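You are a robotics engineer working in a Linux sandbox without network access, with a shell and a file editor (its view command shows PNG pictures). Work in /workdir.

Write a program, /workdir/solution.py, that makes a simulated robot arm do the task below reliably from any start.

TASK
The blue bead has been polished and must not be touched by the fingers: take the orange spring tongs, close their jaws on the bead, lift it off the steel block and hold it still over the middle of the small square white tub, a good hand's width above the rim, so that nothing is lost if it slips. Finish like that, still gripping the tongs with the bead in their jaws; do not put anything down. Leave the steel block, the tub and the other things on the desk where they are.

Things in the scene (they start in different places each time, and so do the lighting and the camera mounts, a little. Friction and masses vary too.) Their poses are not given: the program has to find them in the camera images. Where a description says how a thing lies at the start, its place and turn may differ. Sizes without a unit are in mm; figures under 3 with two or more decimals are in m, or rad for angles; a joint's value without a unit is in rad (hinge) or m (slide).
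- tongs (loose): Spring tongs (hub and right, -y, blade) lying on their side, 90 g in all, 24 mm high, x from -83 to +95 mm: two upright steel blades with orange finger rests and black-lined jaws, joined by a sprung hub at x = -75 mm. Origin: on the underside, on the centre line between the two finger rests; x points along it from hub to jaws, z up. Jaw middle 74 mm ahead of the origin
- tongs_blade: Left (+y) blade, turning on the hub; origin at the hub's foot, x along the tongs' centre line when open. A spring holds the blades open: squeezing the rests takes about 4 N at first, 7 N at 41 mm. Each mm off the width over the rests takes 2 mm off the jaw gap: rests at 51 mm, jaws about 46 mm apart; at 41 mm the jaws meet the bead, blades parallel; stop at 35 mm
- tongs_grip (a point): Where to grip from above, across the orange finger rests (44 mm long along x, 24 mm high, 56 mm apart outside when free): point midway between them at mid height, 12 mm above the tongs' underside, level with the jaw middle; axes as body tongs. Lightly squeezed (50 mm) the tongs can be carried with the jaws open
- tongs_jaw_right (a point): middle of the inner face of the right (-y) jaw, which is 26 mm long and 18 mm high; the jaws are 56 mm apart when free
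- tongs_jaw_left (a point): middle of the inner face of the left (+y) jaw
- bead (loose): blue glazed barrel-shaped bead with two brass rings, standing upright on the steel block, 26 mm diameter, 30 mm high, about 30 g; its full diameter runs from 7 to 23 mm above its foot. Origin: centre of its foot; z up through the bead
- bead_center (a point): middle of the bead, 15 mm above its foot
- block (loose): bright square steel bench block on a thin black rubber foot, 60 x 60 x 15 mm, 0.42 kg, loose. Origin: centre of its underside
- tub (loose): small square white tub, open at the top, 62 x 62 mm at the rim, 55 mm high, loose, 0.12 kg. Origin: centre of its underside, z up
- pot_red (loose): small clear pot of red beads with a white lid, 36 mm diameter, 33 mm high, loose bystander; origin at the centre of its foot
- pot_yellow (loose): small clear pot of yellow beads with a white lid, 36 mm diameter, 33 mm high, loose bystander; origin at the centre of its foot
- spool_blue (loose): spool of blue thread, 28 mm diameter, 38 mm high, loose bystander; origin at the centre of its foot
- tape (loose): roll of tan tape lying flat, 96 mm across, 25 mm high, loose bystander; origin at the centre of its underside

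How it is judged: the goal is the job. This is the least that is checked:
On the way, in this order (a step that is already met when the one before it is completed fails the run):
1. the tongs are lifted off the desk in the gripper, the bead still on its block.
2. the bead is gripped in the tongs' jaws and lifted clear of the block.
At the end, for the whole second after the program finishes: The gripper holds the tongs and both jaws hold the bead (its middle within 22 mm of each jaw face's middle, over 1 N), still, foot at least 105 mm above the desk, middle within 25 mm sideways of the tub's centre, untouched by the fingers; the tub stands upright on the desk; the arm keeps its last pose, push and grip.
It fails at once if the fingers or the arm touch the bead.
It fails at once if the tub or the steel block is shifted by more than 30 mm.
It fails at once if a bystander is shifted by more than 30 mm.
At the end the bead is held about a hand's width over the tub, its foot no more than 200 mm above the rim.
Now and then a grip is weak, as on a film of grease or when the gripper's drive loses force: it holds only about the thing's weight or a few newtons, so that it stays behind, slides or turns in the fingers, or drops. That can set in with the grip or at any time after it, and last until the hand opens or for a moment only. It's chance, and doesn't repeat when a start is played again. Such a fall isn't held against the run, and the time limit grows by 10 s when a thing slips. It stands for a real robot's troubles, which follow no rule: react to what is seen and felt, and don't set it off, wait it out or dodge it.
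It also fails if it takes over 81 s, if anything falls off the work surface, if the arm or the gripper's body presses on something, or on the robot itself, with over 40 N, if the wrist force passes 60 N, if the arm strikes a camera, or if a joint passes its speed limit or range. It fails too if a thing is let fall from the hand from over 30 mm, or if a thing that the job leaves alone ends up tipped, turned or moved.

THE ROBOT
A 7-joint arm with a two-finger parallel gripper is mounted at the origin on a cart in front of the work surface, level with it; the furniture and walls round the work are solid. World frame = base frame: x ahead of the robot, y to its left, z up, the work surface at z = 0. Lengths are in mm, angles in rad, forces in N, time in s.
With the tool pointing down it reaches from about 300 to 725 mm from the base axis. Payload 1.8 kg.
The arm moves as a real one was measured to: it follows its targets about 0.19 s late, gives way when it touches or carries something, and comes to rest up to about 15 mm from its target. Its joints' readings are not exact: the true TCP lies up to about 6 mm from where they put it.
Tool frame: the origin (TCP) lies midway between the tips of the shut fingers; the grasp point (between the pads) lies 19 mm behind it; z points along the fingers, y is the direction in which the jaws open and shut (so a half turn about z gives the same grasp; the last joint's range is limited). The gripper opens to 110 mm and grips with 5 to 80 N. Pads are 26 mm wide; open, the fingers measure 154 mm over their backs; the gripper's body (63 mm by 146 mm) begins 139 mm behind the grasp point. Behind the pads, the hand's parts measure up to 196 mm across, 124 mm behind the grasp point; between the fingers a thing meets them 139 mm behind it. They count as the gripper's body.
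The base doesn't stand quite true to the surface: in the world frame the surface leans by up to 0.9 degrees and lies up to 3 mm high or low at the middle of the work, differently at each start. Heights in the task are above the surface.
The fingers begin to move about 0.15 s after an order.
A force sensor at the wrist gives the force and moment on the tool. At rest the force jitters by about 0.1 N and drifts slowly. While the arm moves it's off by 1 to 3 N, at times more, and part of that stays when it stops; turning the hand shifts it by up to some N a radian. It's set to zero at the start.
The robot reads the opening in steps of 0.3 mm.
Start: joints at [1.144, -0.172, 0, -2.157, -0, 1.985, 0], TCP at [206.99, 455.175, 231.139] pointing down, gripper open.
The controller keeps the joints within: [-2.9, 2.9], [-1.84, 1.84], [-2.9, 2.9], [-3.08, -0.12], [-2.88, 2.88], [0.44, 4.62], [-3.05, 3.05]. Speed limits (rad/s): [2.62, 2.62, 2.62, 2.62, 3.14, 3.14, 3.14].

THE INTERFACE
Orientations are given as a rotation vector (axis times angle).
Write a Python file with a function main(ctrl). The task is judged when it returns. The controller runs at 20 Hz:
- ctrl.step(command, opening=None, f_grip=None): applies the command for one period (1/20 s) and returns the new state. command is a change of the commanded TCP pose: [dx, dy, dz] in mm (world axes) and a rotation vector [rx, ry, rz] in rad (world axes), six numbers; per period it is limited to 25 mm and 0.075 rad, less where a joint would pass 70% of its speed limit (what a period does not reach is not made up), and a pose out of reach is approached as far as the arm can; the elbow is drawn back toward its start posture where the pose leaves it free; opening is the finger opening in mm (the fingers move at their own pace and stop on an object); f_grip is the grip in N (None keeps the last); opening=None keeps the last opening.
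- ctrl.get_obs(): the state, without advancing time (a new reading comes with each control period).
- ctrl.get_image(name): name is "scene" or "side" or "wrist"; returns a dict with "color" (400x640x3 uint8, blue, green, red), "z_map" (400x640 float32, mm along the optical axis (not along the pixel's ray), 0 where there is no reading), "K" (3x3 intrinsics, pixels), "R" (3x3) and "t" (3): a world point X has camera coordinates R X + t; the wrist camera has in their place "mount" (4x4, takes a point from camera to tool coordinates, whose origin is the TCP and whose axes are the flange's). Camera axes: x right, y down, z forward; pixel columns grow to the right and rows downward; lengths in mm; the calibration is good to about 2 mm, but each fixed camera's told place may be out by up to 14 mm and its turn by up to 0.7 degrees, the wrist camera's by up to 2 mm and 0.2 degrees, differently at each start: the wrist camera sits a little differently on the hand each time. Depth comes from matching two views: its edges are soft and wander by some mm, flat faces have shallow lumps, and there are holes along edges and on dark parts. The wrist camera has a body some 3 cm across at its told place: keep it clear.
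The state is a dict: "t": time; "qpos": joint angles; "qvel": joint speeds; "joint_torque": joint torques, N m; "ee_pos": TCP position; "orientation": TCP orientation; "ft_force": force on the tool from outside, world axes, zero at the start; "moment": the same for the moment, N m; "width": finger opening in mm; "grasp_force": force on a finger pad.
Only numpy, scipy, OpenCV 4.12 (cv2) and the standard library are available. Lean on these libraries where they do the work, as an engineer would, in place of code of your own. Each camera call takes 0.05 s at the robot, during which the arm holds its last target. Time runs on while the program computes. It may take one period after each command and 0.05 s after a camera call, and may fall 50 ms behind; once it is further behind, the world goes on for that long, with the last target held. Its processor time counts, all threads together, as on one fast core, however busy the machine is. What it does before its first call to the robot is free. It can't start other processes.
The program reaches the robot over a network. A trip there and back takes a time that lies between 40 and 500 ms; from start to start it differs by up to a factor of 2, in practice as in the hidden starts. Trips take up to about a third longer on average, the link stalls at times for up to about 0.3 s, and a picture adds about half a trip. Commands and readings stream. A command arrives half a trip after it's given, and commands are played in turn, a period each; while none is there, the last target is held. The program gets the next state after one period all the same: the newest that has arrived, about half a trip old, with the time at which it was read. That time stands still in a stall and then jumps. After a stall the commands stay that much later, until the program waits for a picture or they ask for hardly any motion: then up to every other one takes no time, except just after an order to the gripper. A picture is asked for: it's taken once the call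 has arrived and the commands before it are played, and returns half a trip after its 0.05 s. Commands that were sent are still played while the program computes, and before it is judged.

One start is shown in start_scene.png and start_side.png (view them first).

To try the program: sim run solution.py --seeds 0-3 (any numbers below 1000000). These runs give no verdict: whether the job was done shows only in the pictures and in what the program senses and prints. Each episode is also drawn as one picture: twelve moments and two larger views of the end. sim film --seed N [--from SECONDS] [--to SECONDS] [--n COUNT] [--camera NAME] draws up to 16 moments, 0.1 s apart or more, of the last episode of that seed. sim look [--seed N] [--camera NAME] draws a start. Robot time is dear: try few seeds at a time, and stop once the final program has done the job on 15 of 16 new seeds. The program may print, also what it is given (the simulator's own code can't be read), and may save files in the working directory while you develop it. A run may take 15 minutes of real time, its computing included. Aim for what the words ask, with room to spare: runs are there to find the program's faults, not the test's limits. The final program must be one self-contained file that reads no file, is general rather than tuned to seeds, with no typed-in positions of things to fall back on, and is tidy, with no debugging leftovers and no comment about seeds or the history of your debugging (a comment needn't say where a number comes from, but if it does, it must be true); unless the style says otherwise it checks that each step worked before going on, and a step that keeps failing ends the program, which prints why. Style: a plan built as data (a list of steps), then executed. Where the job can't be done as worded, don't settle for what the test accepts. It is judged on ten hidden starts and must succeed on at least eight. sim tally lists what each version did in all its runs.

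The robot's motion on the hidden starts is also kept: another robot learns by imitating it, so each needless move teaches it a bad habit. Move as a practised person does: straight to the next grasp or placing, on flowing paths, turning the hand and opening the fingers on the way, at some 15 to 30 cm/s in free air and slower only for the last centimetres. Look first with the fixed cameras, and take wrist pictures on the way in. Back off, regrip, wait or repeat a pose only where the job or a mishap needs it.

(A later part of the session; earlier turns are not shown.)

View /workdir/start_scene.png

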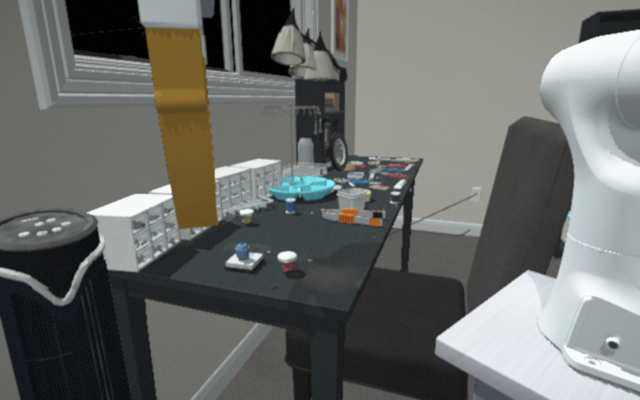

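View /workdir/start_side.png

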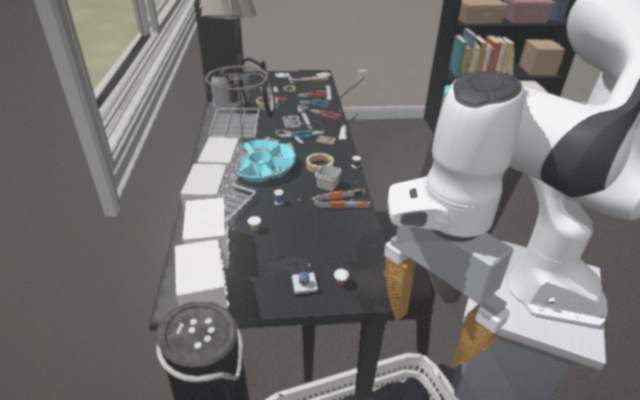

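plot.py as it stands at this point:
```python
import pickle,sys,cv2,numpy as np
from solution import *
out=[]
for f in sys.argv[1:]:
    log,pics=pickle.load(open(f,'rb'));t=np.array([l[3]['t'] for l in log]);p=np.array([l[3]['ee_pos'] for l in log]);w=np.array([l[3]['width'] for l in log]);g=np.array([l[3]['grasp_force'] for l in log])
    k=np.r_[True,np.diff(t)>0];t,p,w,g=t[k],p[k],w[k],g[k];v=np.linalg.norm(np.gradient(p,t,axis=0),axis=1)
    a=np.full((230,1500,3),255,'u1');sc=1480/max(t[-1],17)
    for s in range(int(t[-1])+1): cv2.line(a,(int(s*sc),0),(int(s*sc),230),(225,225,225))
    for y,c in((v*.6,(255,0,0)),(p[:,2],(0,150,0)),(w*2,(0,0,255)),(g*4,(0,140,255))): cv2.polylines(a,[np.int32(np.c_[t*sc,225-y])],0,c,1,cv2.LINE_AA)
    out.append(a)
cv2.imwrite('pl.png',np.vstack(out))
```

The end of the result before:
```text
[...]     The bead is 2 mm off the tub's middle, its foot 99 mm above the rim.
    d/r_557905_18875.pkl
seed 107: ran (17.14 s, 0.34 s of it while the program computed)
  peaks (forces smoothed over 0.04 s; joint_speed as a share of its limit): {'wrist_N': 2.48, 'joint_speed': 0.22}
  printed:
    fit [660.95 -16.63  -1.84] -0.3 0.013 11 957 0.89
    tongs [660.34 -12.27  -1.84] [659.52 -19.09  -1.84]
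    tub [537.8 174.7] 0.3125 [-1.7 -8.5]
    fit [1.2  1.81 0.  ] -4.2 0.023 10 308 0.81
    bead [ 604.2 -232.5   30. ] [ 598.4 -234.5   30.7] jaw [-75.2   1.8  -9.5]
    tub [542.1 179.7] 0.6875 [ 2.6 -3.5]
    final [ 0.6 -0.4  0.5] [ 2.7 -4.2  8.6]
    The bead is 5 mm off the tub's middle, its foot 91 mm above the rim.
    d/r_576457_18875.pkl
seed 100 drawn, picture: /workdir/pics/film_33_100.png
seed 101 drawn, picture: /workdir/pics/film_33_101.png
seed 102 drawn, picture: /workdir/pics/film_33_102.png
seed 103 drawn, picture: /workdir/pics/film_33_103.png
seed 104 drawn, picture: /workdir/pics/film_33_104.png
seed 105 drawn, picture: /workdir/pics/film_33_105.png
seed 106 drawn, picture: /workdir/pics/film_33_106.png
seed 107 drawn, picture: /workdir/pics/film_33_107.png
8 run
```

```bash
cd /workdir; cat > ends.py <<'E'
import sys,cv2,numpy as np
ims=[]
for f in sys.argv[1:]:
    a=cv2.imread(f)[675:]; a=np.hstack([a[:,120:480],a[60:400,730:1070].repeat(1,0)[:, :].copy() if 0 else cv2.resize(a[90:390,760:1000],(360,a.shape[0]))])
    a=cv2.resize(a,(480,300),interpolation=cv2.INTER_AREA); cv2.putText(a,f.split('_')[-1][:-4],(5,20),0,.7,(0,255,255),2); ims.append(a)
ims+=[ims[0]*0]*(-len(ims)%4)
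cv2.imwrite('e.png',np.vstack([np.hstack(ims[k:k+4]) for k in range(0,len(ims),4)]))
E
python3 ends.py pics/film_33_*; python3 plot.py d/r_*_188[5-7]?.pkl; sed -i '/#DBG/d' solution.py; cat solution.py; awk 'length>112' solution.py
```

View /workdir/e.png

View /workdir/pl.png

```text
"""Pick up the spring tongs, take the bead in their jaws and hold it over the tub.

The fixed cameras give rough places, a wrist picture above each thing the exact one. PLAN lists
the steps; each checks its own result, and RECOVERY lists what to do when a check fails.
Lengths are in mm, angles in rad, forces in N. A "height" is measured from the desk.
"""
from collections import Counter, deque, namedtuple

import cv2
import numpy as np
from scipy.optimize import least_squares
from scipy.spatial import cKDTree
from scipy.spatial.transform import Rotation
from scipy.stats import theilslopes

# The things.
HUB_X = -75.0                 # along the tongs, from the middle of the finger rests
JAW_X = 74.0
JAW_MID = 12.0                # above the tongs' underside
BLADE_TOP = 21.0
REST_TOP = 24.0
FREE_WIDTH = 56.0             # over the rests
PINCH_WIDTH = 41.0            # jaws on the bead, blades parallel
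BLADE = np.array([[0.0, 0.0], [4.0, 5.0], [25.0, 17.6], [170.0, 17.6]])  # from the hub, at PINCH_WIDTH
REST = np.array([[53.0, 18.0], [97.0, 18.0]])
JAW_BACK = np.array([[136.0, 19.5], [162.0, 19.5]])
BEAD_RADIUS = 13.0
BEAD_HALF = 15.0
BLOCK_TOP = 15.0
ON_BLOCK = 22.0               # a bead whose middle is higher than this is on the block
TUB_RIM = 55.0
TUB_SIDE = 62.0

# The robot.
PERIOD = 0.05
ARM_LAG = 0.19
REACH = (300.0, 725.0)
TCP = np.zeros(3)             # as a point of the tool frame
WRIST_RANGE = 2.6             # of the last joint, with a margin
FINGER_BACK = 22.0            # thickness of a finger near its tip
HAND_RADIUS, HAND_LOW = 110.0, 125.0   # the hand's body: its extent, and its start above the TCP

# How the job is done.
OPEN, CARRY, SQUEEZE = 74.0, 51.0, 35.0   # finger openings
BEAD_WIDTHS = (36.5, 46.0)    # finger readings with the bead in the jaws, upright or lying
GRIP_FORCE = 22.0
GRIP_X = -3.0                 # along the tongs: a little toward the hub, where they balance better
TIP_GAP = 5.0                 # finger tips above the desk when gripping the tongs
CLEAR, HOVER, CRUISE = 60.0, 82.0, 108.0   # TCP heights: to set off sideways, to look, to travel
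SEARCH_HEIGHT = 220.0
HOLD_HEIGHT = TUB_RIM + 100.0 + BEAD_HALF   # of the bead's middle at the end
SPEED, TURN_SPEED = 255.0, 1.15
SETTLE = 0.3                  # from the end of a move until the arm is still enough for a picture
BUMP = 10.0                   # force that ends a descent


def heading(angle):
    return np.array([np.cos(angle), np.sin(angle)])


def turn(points, angle):
    """Turn rows of (x, y) about the origin."""
    c, s = heading(angle)
    return points @ np.array([[c, s], [-s, c]])


def wrap(angle):
    return (angle + np.pi) % (2 * np.pi) - np.pi


def bearing(point):
    return np.arctan2(point[..., 1], point[..., 0])


def within_reach(points):
    """Whether points lie where the tongs' jaws could get to."""
    radius = np.hypot(points[..., 0], points[..., 1])
    return (points[..., 0] > 0) & (radius > REACH[0]) & (radius < REACH[1] + JAW_X)


# ---------------------------------------------------------------------------------- seeing

class View:
    """One picture as world points, with the desk's plane fitted to them."""

    def __init__(self, image, tool=None):
        if tool is None:
            self.axes, self.eye = image["R"].T, -image["R"].T @ image["t"]
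        else:
            pose = tool @ image["mount"]
            self.axes, self.eye = pose[:3, :3], pose[:3, 3]
        self.tool, self.K = tool, image["K"]
        self.color = image["color"].astype(np.float32)
        depth = np.where(image["z_map"] > 0, image["z_map"], np.nan)
        v, u = np.indices(depth.shape)
        self.points = self.eye + self._rays(np.dstack([u, v])) * depth[..., None]
        self.plane = self._fit_desk()
        self.height = self.points[..., 2] - self.desk(self.points[..., :2])

    def _rays(self, pixels):
        to_world = self.axes @ np.linalg.inv(self.K)
        return pixels @ to_world[:, :2].T + to_world[:, 2]

    def _fit_desk(self):
        points = self.points[::4, ::4].reshape(-1, 3)
        points = points[within_reach(points) & (np.abs(points[:, 2]) < 45)]
        if len(points) < 200:
            return np.zeros(3)
        basis = np.c_[points[:, :2], np.ones(len(points))]
        plane = np.array([0.0, 0.0, np.median(points[:, 2])])
        for band in (12, 8, 5, 3, 3):
            on = np.abs(basis @ plane - points[:, 2]) < band
            plane = np.linalg.lstsq(basis[on], points[on, 2], rcond=None)[0]
        return plane

    def desk(self, xy):
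        """World z of the desk at xy."""
        return xy @ self.plane[:2] + self.plane[2]

    def pixel(self, xy, height):
        """Where places at a height appear in the picture."""
        points = np.concatenate([xy, np.asarray(self.desk(xy) + height)[..., None]], axis=-1)
        seen = (points - self.eye) @ self.axes @ self.K.T
        return seen[..., :2] / seen[..., 2:]

    def place(self, pixels, height):
        """The xy at which the pixels' rays are at a height."""
        rays = self._rays(np.asarray(pixels, float))
        drop = self.desk(self.eye[:2]) + height - self.eye[2]
        length = drop / (rays[..., 2] - rays[..., :2] @ self.plane[:2])
        return self.eye[:2] + rays[..., :2] * length[..., None]

    def scale(self, xy, height=0.0):
        """Size of a pixel at a place."""
        return (np.r_[xy, height] - self.eye) @ self.axes[:, 2] / self.K[0, 0]

    def between(self, low, high):
        """Mask of the pixels within reach whose height is in a range."""
        return (self.height > low) & (self.height < high) & within_reach(self.points)


def blobs(mask, least):
    """The pixels (u, v) of each connected part of a mask that is not tiny."""
    _, labels, stats, _ = cv2.connectedComponentsWithStats(mask.astype(np.uint8))
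    for label, (left, top, wide, tall, area) in enumerate(stats):
        if label and area >= least:
            v, u = np.nonzero(labels[top:top + tall, left:left + wide] == label)
            yield np.c_[u + left, v + top]


def tongs_part(part, width):
    """A part of the left and of the right blade in the tongs' frame, at a width over the rests."""
    left = turn(part, (width - PINCH_WIDTH) / (2 * -HUB_X)) + [HUB_X, 0.0]
    return left, left * [1, -1]


def off_blades(local, width):
    """Distance of points (x, y) in the tongs' frame from the nearer blade."""
    line = tongs_part(BLADE, width)[0]
    along = np.diff(line, axis=0)
    rel = np.c_[local[:, 0], np.abs(local[:, 1])][:, None] - line[:-1]
    share = np.clip((rel * along).sum(2) / (along ** 2).sum(1), 0, 1)
    return np.linalg.norm(rel - share[..., None] * along, axis=2).min(1)


def fit_tongs(xy, level, guess, width):
    """Lay the blades on points of a wrist picture; None if they do not fit.

    Gives the tongs' (x, y, yaw), their underside's level at the rests, and their slope to the jaws.
    """
    if len(xy) < 100:
        return None
    some = xy[::len(xy) // 1000 + 1]
    pose = least_squares(lambda pose: off_blades(turn(some - pose[:2], -pose[2]), width), guess,
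                         loss="cauchy", f_scale=2.5, x_scale=[1, 1, 0.015], max_nfev=25).x
    local = turn(xy - pose[:2], -pose[2])
    on = off_blades(local, width) < 3
    stations = np.r_[-60:-25:10, 30:91:10]   # the bare blades, on both sides of the rests
    slices = [on & (np.abs(local[:, 0] - x) < 5) for x in stations]
    ridge = np.array([(local[part, 0].mean(), np.percentile(level[part], 85))
                      for part in slices if part.sum() >= 8])
    fewest = min((on & (local[:, 1] > 10)).sum(), (on & (local[:, 1] < -10)).sum())
    if len(ridge) < 5 or fewest < 30 or on.mean() < 0.35:
        return None
    slope, top = theilslopes(ridge[:, 1], ridge[:, 0], method="joint")[:2]
    return pose, top - BLADE_TOP, slope


def find_tongs(view, yaws=np.arange(-np.pi, np.pi, 0.1)):
    """Rough (x, y, yaw) of the lying tongs, by matching drawings of them to colour and height."""
    blue, green, red = np.moveaxis(view.color, 2, 0)
    low = cv2.dilate(view.between(-10, 50).astype(np.uint8), np.ones((3, 3))) > 0
    orange = np.clip((red - green - 8) / 30, 0, 1) * (green - blue > 0.2 * (red - green)) * low
    if orange.sum() < 10:
        return None
    raised = np.nan_to_num(np.clip(view.height / 15, 0, 1) * (view.height < 42))
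    spread = 25 / view.scale(np.median(view.points[(orange > 0) & np.isfinite(view.height)][:, :2], axis=0))
    middle = cv2.minMaxLoc(cv2.blur(cv2.blur(orange, (int(3 * spread),) * 2), (int(2 * spread),) * 2))[3]
    centre = view.place(middle, JAW_MID)

    zoom = view.scale(centre) / 2.5   # work at 2.5 mm per pixel
    half, slack = 48, 22
    evidence = cv2.GaussianBlur(np.dstack([orange, 0.6 * raised]).astype(np.float32), (0, 0), 0.6 / zoom)
    warp = np.c_[zoom * np.eye(2), half + slack - zoom * np.array(middle)]
    evidence = cv2.warpAffine(evidence, warp, (2 * (half + slack) + 1,) * 2)

    def draw(yaw, parts, top):
        canvas = np.zeros((2 * half + 1,) * 2, np.uint8)
        for part in parts:
            for line in tongs_part(part, FREE_WIDTH):
                xy = centre + turn(line, yaw)
                foot, crest = ((view.pixel(xy, h) - middle) * zoom + half for h in (2.0, top))
                wall = np.int32(16 * np.vstack([foot, crest[::-1]]))
                cv2.fillPoly(canvas, [wall], 255, cv2.LINE_AA, 4)
        return canvas

    best = (0.0, None)
    for yaw in yaws:
        drawing = np.dstack([draw(yaw, (REST, JAW_BACK), REST_TOP), 0.6 * draw(yaw, (BLADE,), BLADE_TOP)])
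        drawing = cv2.GaussianBlur(drawing.astype(np.float32), (0, 0), 1.0)
        _, score, _, at = cv2.minMaxLoc(cv2.matchTemplate(evidence, drawing, cv2.TM_CCOEFF_NORMED))
        if score > best[0]:
            best = (score, np.r_[view.place(middle + (np.array(at) - slack) / zoom, JAW_MID), yaw])
    return best[1] if best[0] > 0.3 else None


def measure_tongs(view, rough):
    """fit_tongs for tongs that lie about at a rough pose, in the world frame with heights as levels."""
    raised = view.between(BLOCK_TOP + 2, 50)
    xy, height = view.points[raised][:, :2], view.height[raised]
    near = off_blades(turn(xy - rough[:2], -rough[2]), FREE_WIDTH) < 10
    return fit_tongs(xy[near], height[near], rough, FREE_WIDTH)


def measure_held_tongs(view, facing, width):
    """The jaws' middle in the tool frame, or None unless the tongs sit squarely in the fingers.

    facing is +1 if the jaws point along the tool's x axis, else -1.
    """
    points = view.points[::2, ::2].reshape(-1, 3)
    x, y, z = ((points - view.tool[:3, 3]) @ view.tool[:3, :3]).T
    near = (np.abs(x) > 26) & (np.abs(x) < 115) & (np.abs(y) < 36) & (z > -45) & (z < 15)
    fit = fit_tongs(np.c_[facing * x[near], y[near]], -z[near], np.zeros(3), width)
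    if fit is None:
        return None
    pose, underside, slope = fit
    if abs(slope) > 0.08 or abs(pose[0]) > 14 or abs(underside + TIP_GAP) > 7:
        return None
    jaw = pose[:2] + JAW_X * heading(pose[2])
    return np.array([facing * jaw[0], jaw[1], -(underside + slope * JAW_X + JAW_MID)])


def find_blue(view, above=-np.inf):
    """Middles (x, y, height) of the blue things of about the bead's size, above a height."""
    hue, saturation, _ = np.moveaxis(cv2.cvtColor(view.color / 255, cv2.COLOR_BGR2HSV), 2, 0)
    blue = (hue > 195) & (hue < 235) & (saturation > 0.17) & (view.color[..., 0] - view.color[..., 2] > 20)
    blue &= ~(view.height < above)
    blue = cv2.morphologyEx(blue.astype(np.uint8), cv2.MORPH_CLOSE, np.ones((5, 5)))
    found = []
    for pixels in blobs(blue, 12):
        heights = view.height[pixels[:, 1], pixels[:, 0]]
        outline = cv2.moments(cv2.convexHull(pixels.astype(np.float32)))
        if np.isfinite(heights).sum() < 6 or outline["m00"] < 6:
            continue
        height = max(np.nanpercentile(heights, 90) - BEAD_HALF, BEAD_RADIUS)
        xy = view.place(np.array([outline["m10"], outline["m01"]]) / outline["m00"], height)
        area = len(pixels) * view.scale(xy, height) ** 2
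        if within_reach(xy) and 150 < area < 1300:
            found.append(np.r_[xy, height])
    return found


def fit_rim(xy, guess):
    """Centre of the tub's square rim among points, and the share of the rim they cover."""
    def local(pose):
        return turn(xy - pose[:2], -pose[2])

    def off_rim(pose):
        return np.linalg.norm(local(pose), 10, axis=1) - (TUB_SIDE / 2 - 1.5)

    xy = xy[::len(xy) // 500 + 1]
    fits = [least_squares(off_rim, np.r_[guess, yaw], loss="cauchy", f_scale=3.0, x_scale=[1, 1, 0.03],
                          max_nfev=15) for yaw in (0.0, np.pi / 4)]
    pose = min(fits, key=lambda fit: fit.cost).x
    sectors = np.histogram(bearing(local(pose)[np.abs(off_rim(pose)) < 5]), 16, (-np.pi, np.pi))[0]
    return pose[:2], (sectors >= 2).mean()


def find_tub(view):
    """Rough xy of the tub: the compact, free-standing patch at the height of its rim."""
    rim = view.points[view.between(TUB_RIM - 13, TUB_RIM + 15)][:, :2]
    if len(rim) < 40:
        return None
    own, tall = cKDTree(rim), cKDTree(view.points[view.between(TUB_RIM - 13, 200)][:, :2])
    tries = rim[::len(rim) // 300 + 1]
    inside = own.query_ball_point(tries, 70, return_length=True)
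    score = 2 * inside - tall.query_ball_point(tries, 100, return_length=True)
    patch = rim[own.query_ball_point(tries[score.argmax()], 85)]
    centre, covered = fit_rim(patch, np.percentile(patch, [5, 95], axis=0).mean(0))
    return centre if covered > 0.5 else None


def measure_tub(view, rough):
    """Exact xy of the tub in a wrist picture, or None if too little of its rim shows."""
    rim = view.points[view.between(TUB_RIM - 6, TUB_RIM + 5)][:, :2]
    rim = rim[np.linalg.norm(rim - rough, axis=1) < 65]
    if len(rim) < 150:
        return None
    centre, covered = fit_rim(rim, rough)
    return centre if covered > 0.6 else None


def find_clutter(view):
    """(x, y, height) of the points that stand out of the desk, without the stray ones."""
    standing = (view.height > 10) & (view.height < 350) & (view.points[..., 0] > REACH[0])
    standing &= np.linalg.norm(view.points[..., :2], axis=2) < REACH[1] + 2 * HAND_RADIUS
    points = np.c_[view.points[standing][:, :2], view.height[standing]]
    return points[cKDTree(points).query(points, 4)[0][:, -1] < 9]


# ---------------------------------------------------------------------------------- moving

class Mishap(Exception):
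    """A step did not work. kind picks the entry of RECOVERY."""

    def __init__(self, kind, reason):
        super().__init__(reason)
        self.kind = kind


def pointing_down(yaw):
    return Rotation.from_euler("xz", [np.pi, yaw])


def ease(span, start=0.4, stop=0.7):
    """Shares of a smooth move, one per period. span is the time it would take at full speed."""
    def ramp(seconds):
        count = round(seconds * shrink / PERIOD)
        return np.sin((np.arange(count) + 0.5) / count * np.pi / 2) ** 2
< truncated lines 340-572 >
...ER_BACK] for dx in (-13, 13)]])
        outline = np.vstack([half, half * [1, -1]])
        from_bead = np.linalg.norm(self.clutter[:, :2] - self.bead[:2], axis=1)
        its_block = (from_bead < 35) | (from_bead < 62) & (self.clutter[:, 2] < self.bead[2] - 4)
        others = self.clutter[~its_block] if self.bead[2] > ON_BLOCK else self.clutter
        low = cKDTree(others[others[:, 2] > height - 4, :2])
        tall = cKDTree(others[others[:, 2] > height + HAND_LOW, :2])
        outlines = np.array([place + turn(outline, yaw) for place, yaw in zip(places, yaws)])
        return np.minimum(low.query(outlines)[0].min(1), tall.query(places)[0] - HAND_RADIUS)

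    def best_yaw(self, xy, height, facing, yaw_before):
        """The hand's yaw that puts the jaws at xy and a height with room and little turning; its cost."""
        yaws = yaw_before + np.radians(np.arange(-270, 271, 6))
        tongs_yaws = yaws + (facing < 0) * np.pi
        places = xy - JAW_X * heading(tongs_yaws).T
        radius = np.linalg.norm(places, axis=1)
        overhang = cKDTree(self.ground).query(xy - (JAW_X + 25) * heading(tongs_yaws).T)[0]
        cost = (np.abs(yaws - yaw_before)
                + np.clip((overhang - 12) / 20, 0, 1.5)   # if the tongs slip, let them land on the desk
                + 6 * (np.maximum(28 - self.room(places, tongs_yaws, height - JAW_MID), 0) / 20) ** 2
                + (np.maximum(radius - (REACH[1] - 40), 0) / 20) ** 2
                + (np.maximum(REACH[0] + 80 - radius, 0) / 20) ** 2
                + 100 * (np.abs(bearing(places) - yaws) > WRIST_RANGE))
        return yaws[cost.argmin()], cost.min()

    def jaw_height(self):
        """Height for the jaws' middle at the bead: a little high, to clear what it stands on."""
        return max(self.bead[2] + 2.0, JAW_MID + 4.0)

    def best_grasp(self):
        """The hand's yaw on the tongs for which the whole job needs the least turning."""
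        options = []
        for half_turns in range(-3, 4):
            yaw, facing = self.tongs[2] + half_turns * np.pi, -1 if half_turns % 2 else 1
            if abs(bearing(self.tongs) - yaw) < WRIST_RANGE:
                at_bead, bead_cost = self.best_yaw(self.bead[:2], self.jaw_height(), facing, yaw)
                tub_cost = self.best_yaw(self.tub, HOLD_HEIGHT, facing, at_bead)[1]
                options.append((abs(yaw - self.arm.goal[3]) + bead_cost + tub_cost, yaw))
        return min(options)[1]

    def hand_pose(self, point, xy, height, yaw):
        """The hand's (x, y, z, yaw) that puts a point of the tool frame at xy and a height."""
        return np.r_[np.r_[xy[:2], self.level(xy, height)] - pointing_down(yaw).apply(point), yaw]

    def move_over(self, xy, yaw, height=HOVER, point=TCP):
        """Travel over all that stands on the desk, to bring a tool point above xy."""
        target = self.hand_pose(point * [1, 1, 0], xy, height, yaw)
        if np.any(np.abs(target - self.arm.goal) > [8, 8, 8, 0.1]):
            self.arm.travel(target, self.level(self.arm.goal, CLEAR), self.level(xy, CRUISE))

    # -- looking

    def look(self):
        """A wrist picture at the end of a move, once the arm has caught up."""
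        self.arm.wait(SETTLE)
        self.view = self.arm.picture("wrist")
        return self.view

    def pick_bead(self, view, radius, shift=0.0):
        """The blue thing on the desk or the block that is nearest to the bead's last known place."""
        found = [np.r_[thing[:2] + shift, thing[2]] for thing in find_blue(view) if thing[2] < TUB_RIM]
        found = [thing for thing in found if apart(thing, self.bead) < radius
                 and (thing[2] > ON_BLOCK or all(apart(thing, decoy) > 30 for decoy in self.decoys))]
        return min(found, key=lambda thing: apart(thing, self.bead), default=None)

    def update_tub(self):
        tub = measure_tub(self.view, self.tub)
        if tub is not None:
            self.tub = tub

    def register(self, shift):
        """Correct what the fixed camera gave by its error."""
        self.shift = shift
        for thing in (self.tub, self.bead, self.clutter, self.ground, *self.decoys):
            thing[..., :2] += shift

    def search_views(self):
        """Pictures in which to look for a lost thing, each with its error, for ever more effort."""
        shift = 0.0 if self.shift is None else self.shift
        here = self.arm.goal.copy()
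        self.move_over(here, here[3], max(HOVER, here[2] - self.level(here, 0.0)))
        yield self.look(), 0.0
        yield self.arm.picture("side"), shift
        yield self.arm.picture("scene"), 0.0
        self.move_over(here, here[3], SEARCH_HEIGHT)
        yield self.look(), 0.0
        self.arm.travel(self.home, self.level(here, CLEAR))
        yield self.arm.picture("side"), shift
        yield self.arm.picture("scene"), 0.0

    # -- the steps of the plan

    def survey(self):
        for camera in ("side", "scene"):
            view = self.arm.picture(camera)
            blue = sorted(find_blue(view), key=lambda thing: -thing[2])
            if self.tongs is None:
                self.tongs = find_tongs(view)
            if self.tub is None:
                self.tub = find_tub(view)
            if self.bead is None and blue and blue[0][2] > BEAD_HALF + 3:
                middle = BLOCK_TOP + BEAD_HALF
                self.bead = np.r_[view.place(view.pixel(blue[0][:2], blue[0][2]), middle), middle]
                self.decoys = blue[1:]
            if self.clutter is None:
                self.clutter = find_clutter(view)
                self.ground = view.points[view.between(-10, TUB_RIM)][::3, :2]
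            missing = [name for name in ("tongs", "bead", "tub") if getattr(self, name) is None]
            if not missing:
                local = turn(self.clutter[:, :2] - self.tongs[:2], -self.tongs[2])
                tongs = (off_blades(local, FREE_WIDTH) < 22) & (self.clutter[:, 2] < 30)
                self.clutter = self.clutter[~tongs]
                return
        raise Mishap("unseen", "cannot see the " + " or the ".join(missing))

    def reach_tongs(self):
        self.arm.opening = OPEN
        self.move_over(self.tongs, self.best_grasp())
        view = self.look()
        rough = find_tongs(view, self.tongs[2] + np.add.outer([0, np.pi], np.linspace(-0.3, 0.3, 7)).ravel())
        fit = None if rough is None else measure_tongs(view, rough)
        if fit is None:
            raise Mishap("tongs lost", "the tongs are not under the hand")
        if self.shift is None:
            self.register(fit[0][:2] - self.tongs[:2])
            self.free_spot = fit[0]
        self.tongs, self.tongs_height = fit[0], fit[1] if fit[1] > 3 else 0.0
        self.update_tub()

    def grip_tongs(self):
        arm = self.arm
        grip = self.tongs[:2] + GRIP_X * heading(self.tongs[2])
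        seen = self.pick_bead(self.view, 100)
        along, aside = np.abs(turn((self.bead if seen is None else seen)[:2] - grip, -self.tongs[2]))
        if along < 16 + BEAD_RADIUS and FREE_WIDTH / 2 < aside < OPEN / 2 + FINGER_BACK + BEAD_RADIUS:
            raise Mishap("hopeless", "the bead lies so near the rests that the fingers would touch it")
        yaw = arm.goal[3] + wrap(2 * (self.tongs[2] - arm.goal[3])) / 2
        self.facing = 1 if np.cos(yaw - self.tongs[2]) > 0 else -1
        target = self.hand_pose(TCP, grip, self.tongs_height + TIP_GAP, yaw)
        if not arm.descend(target, TCP, target[2] + REST_TOP + 3):
            raise Mishap("tongs lost", "the fingers did not get down beside the rests")
        arm.set_fingers(CARRY, 0.3)
        self.jaw = np.array([self.facing * JAW_X, 0.0, TIP_GAP - JAW_MID])
        arm.watch = GripWatch(CARRY + 2.5)
        arm.watch.check(arm.state)

    def reach_bead(self):
        arm = self.arm
        for _ in range(3):
            yaw = self.best_yaw(self.bead[:2], self.jaw_height(), self.facing, arm.goal[3])[0]
            self.move_over(self.bead, yaw, point=self.jaw)
            view = self.look()
            jaw = measure_held_tongs(view, self.facing, arm.state["width"])
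            if jaw is None:
                raise Mishap("loose grip", "the tongs have slid or turned in the fingers")
            bead = self.pick_bead(view, 60)
            if bead is None:
                break
            as_planned = (bead[2] > ON_BLOCK) == (self.bead[2] > ON_BLOCK)
            self.jaw, self.bead = jaw, bead
            self.update_tub()
            along, aside, _ = np.abs(arm.miss(self.hand_pose(jaw, bead, bead[2], yaw), jaw))
            if as_planned and along < 30 and aside < 17:   # further off, a jaw may hide part of it
                return
        self.bead_astray = True
        raise Mishap("bead lost", "the bead is not under the jaws")

    def pinch_bead(self):
        arm = self.arm
        target = self.hand_pose(self.jaw, self.bead, self.jaw_height(), arm.goal[3])
        if not arm.descend(target, self.jaw, target[2] + BEAD_HALF + JAW_MID + 2):
            raise Mishap("bead lost", "the jaws did not get down beside the bead")
        arm.watch = GripWatch()
        arm.set_fingers(SQUEEZE, 0.45)
        arm.watch = GripWatch(BEAD_WIDTHS[1], with_bead=True)
        arm.watch.check(arm.state)

    def carry_bead(self):
        arm = self.arm
        self.bead_astray = True
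        yaw = self.best_yaw(self.tub, HOLD_HEIGHT, self.facing, arm.goal[3])[0]
        target = self.hand_pose(self.jaw, self.tub, HOLD_HEIGHT, yaw)
        arm.travel(target, self.level(arm.goal, CLEAR + 15), keep_trim=False)

    def bead_seat(self, view):
        """The held bead's middle in the tool frame; the jaws' middle stands in if it is not made out."""
        seats = [(np.r_[thing[:2], self.level(thing, thing[2])] - view.tool[:3, 3]) @ view.tool[:3, :3]
                 for thing in find_blue(view, above=TUB_RIM)]
        seats = [seat for seat in seats if abs(seat[1]) < 15 and np.linalg.norm(seat) < JAW_X + 35]
        seat = seats[0] if seats else measure_held_tongs(view, self.facing, PINCH_WIDTH)
        if seat is None:
            raise Mishap("loose grip", "the bead does not show in the jaws")
        return seat

    def hold_over_tub(self):
        arm = self.arm
        seat, tolerance = self.jaw, 9.0   # if it has sagged, it must at least have stopped
        for _ in range(4):
            view = self.look()
            self.update_tub()
            before, seat = seat, self.bead_seat(view)
            settled, tolerance = np.linalg.norm(seat - before) < tolerance, 1.5
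            bead = view.tool[:3, :3] @ seat + view.tool[:3, 3]
            error = np.r_[self.tub, self.level(self.tub, HOLD_HEIGHT)] - bead
            if np.hypot(*error[:2]) > 12 or abs(error[2]) > 20:
                arm.nudge(error)
                continue
            arm.wait(0.2)
            if settled:
                arm.watch.check(arm.state)
                print(f"The bead is {np.hypot(*error[:2]):.0f} mm off the tub's middle, its foot "
                      f"{HOLD_HEIGHT - error[2] - BEAD_HALF - TUB_RIM:.0f} mm above the rim.")
                return
        raise Mishap("loose grip", "the bead does not keep still over the tub")

    # -- the steps of recovery

    def open_hand(self):
        self.arm.watch = None
        self.arm.set_fingers(OPEN, 0.6)

    def open_jaws(self):
        self.arm.watch = GripWatch()
        self.arm.set_fingers(CARRY, 0.3)
        self.arm.watch = GripWatch(CARRY + 2.5)

    def lay_tongs_down(self):
        """Back to where they lay at first, with the bead if they have it. The desk levels them."""
        arm, spot = self.arm, self.free_spot
        with_bead = arm.opening == SQUEEZE and BEAD_WIDTHS[0] < arm.state["width"] < PINCH_WIDTH + 2
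        arm.watch = GripWatch()
        yaw = bearing(spot) + wrap(spot[2] + (self.facing < 0) * np.pi - bearing(spot))
        if abs(yaw - bearing(spot)) > WRIST_RANGE:
            spot = spot + [0, 0, np.pi]
            yaw = bearing(spot) + wrap(yaw + np.pi - bearing(spot))
        target = self.hand_pose(TCP, spot, TIP_GAP + (5 if with_bead else 0), yaw)
        if apart(arm.goal, spot) > 15 or abs(arm.goal[3] - yaw) > 0.2:
            self.move_over(spot, yaw, max(HOVER, arm.goal[2] - self.level(spot, 0.0)))
        arm.wait(SETTLE + arm.delay)
        arm.descend(target, TCP, target[2] + 30)
        self.tongs = spot
        if with_bead:
            self.bead = np.r_[spot[:2] + JAW_X * heading(spot[2]), BEAD_HALF]

    def search_tongs(self):
        for view, shift in self.search_views():
            tongs = find_tongs(view)
            if tongs is not None and (view.tool is None or measure_tongs(view, tongs)):
                self.tongs = np.r_[tongs[:2] + shift, tongs[2]]
                return
        raise Mishap("hopeless", "the tongs are nowhere to be seen")

    def search_bead(self):
        if not self.bead_astray:
            return
        for view, shift in self.search_views():
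            bead = self.pick_bead(view, np.inf, shift)
            if bead is None:
                continue
            if apart(bead, self.tub) < TUB_SIDE / 2:
                raise Mishap("hopeless", "the bead has fallen into the tub, where the jaws cannot reach it")
            self.bead, self.bead_astray = bead, False
            return
        raise Mishap("hopeless", "the bead is nowhere to be seen")


Step = namedtuple("Step", "name action")

FROM_BEAD = [
    Step("bring the jaws over the bead", Job.reach_bead),
    Step("close the jaws on the bead", Job.pinch_bead),
    Step("carry the bead to the tub", Job.carry_bead),
    Step("hold it over the tub", Job.hold_over_tub),
]
FROM_TONGS = [
    Step("reach over the tongs", Job.reach_tongs),
    Step("grip the tongs", Job.grip_tongs),
    *FROM_BEAD,
]
PLAN = [Step("survey the desk", Job.survey), *FROM_TONGS]

# The steps that replace the rest of the plan after each kind of mishap.
OPEN_HAND = Step("open the hand", Job.open_hand)
SEARCH_BEAD = Step("know where the bead is", Job.search_bead)
RECOVERY = {
    "unseen": PLAN,
    "tongs lost": [OPEN_HAND, Step("find the tongs", Job.search_tongs), SEARCH_BEAD, *FROM_TONGS],
    "loose grip": [Step("lay the tongs down", Job.lay_tongs_down), OPEN_HAND, SEARCH_BEAD, *FROM_TONGS],
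    "bead lost": [Step("open the jaws", Job.open_jaws), SEARCH_BEAD, *FROM_BEAD],
}
RETRIES = 3   # for each step


def main(ctrl):
    job = Job(ctrl)
    steps, failures = deque(PLAN), Counter()
    while steps:
        step = steps.popleft()
        try:
            step.action(job)
            print(f"{job.arm.state['t']:5.1f} s  {step.name}: done")
        except Mishap as mishap:
            print(f"{job.arm.state['t']:5.1f} s  {step.name}: {mishap}")
            failures[step.name] += 1
            if mishap.kind not in RECOVERY or failures[step.name] > RETRIES:
                print(f"Giving up: {mishap}.")
                return
            steps = deque(RECOVERY[mishap.kind])
```

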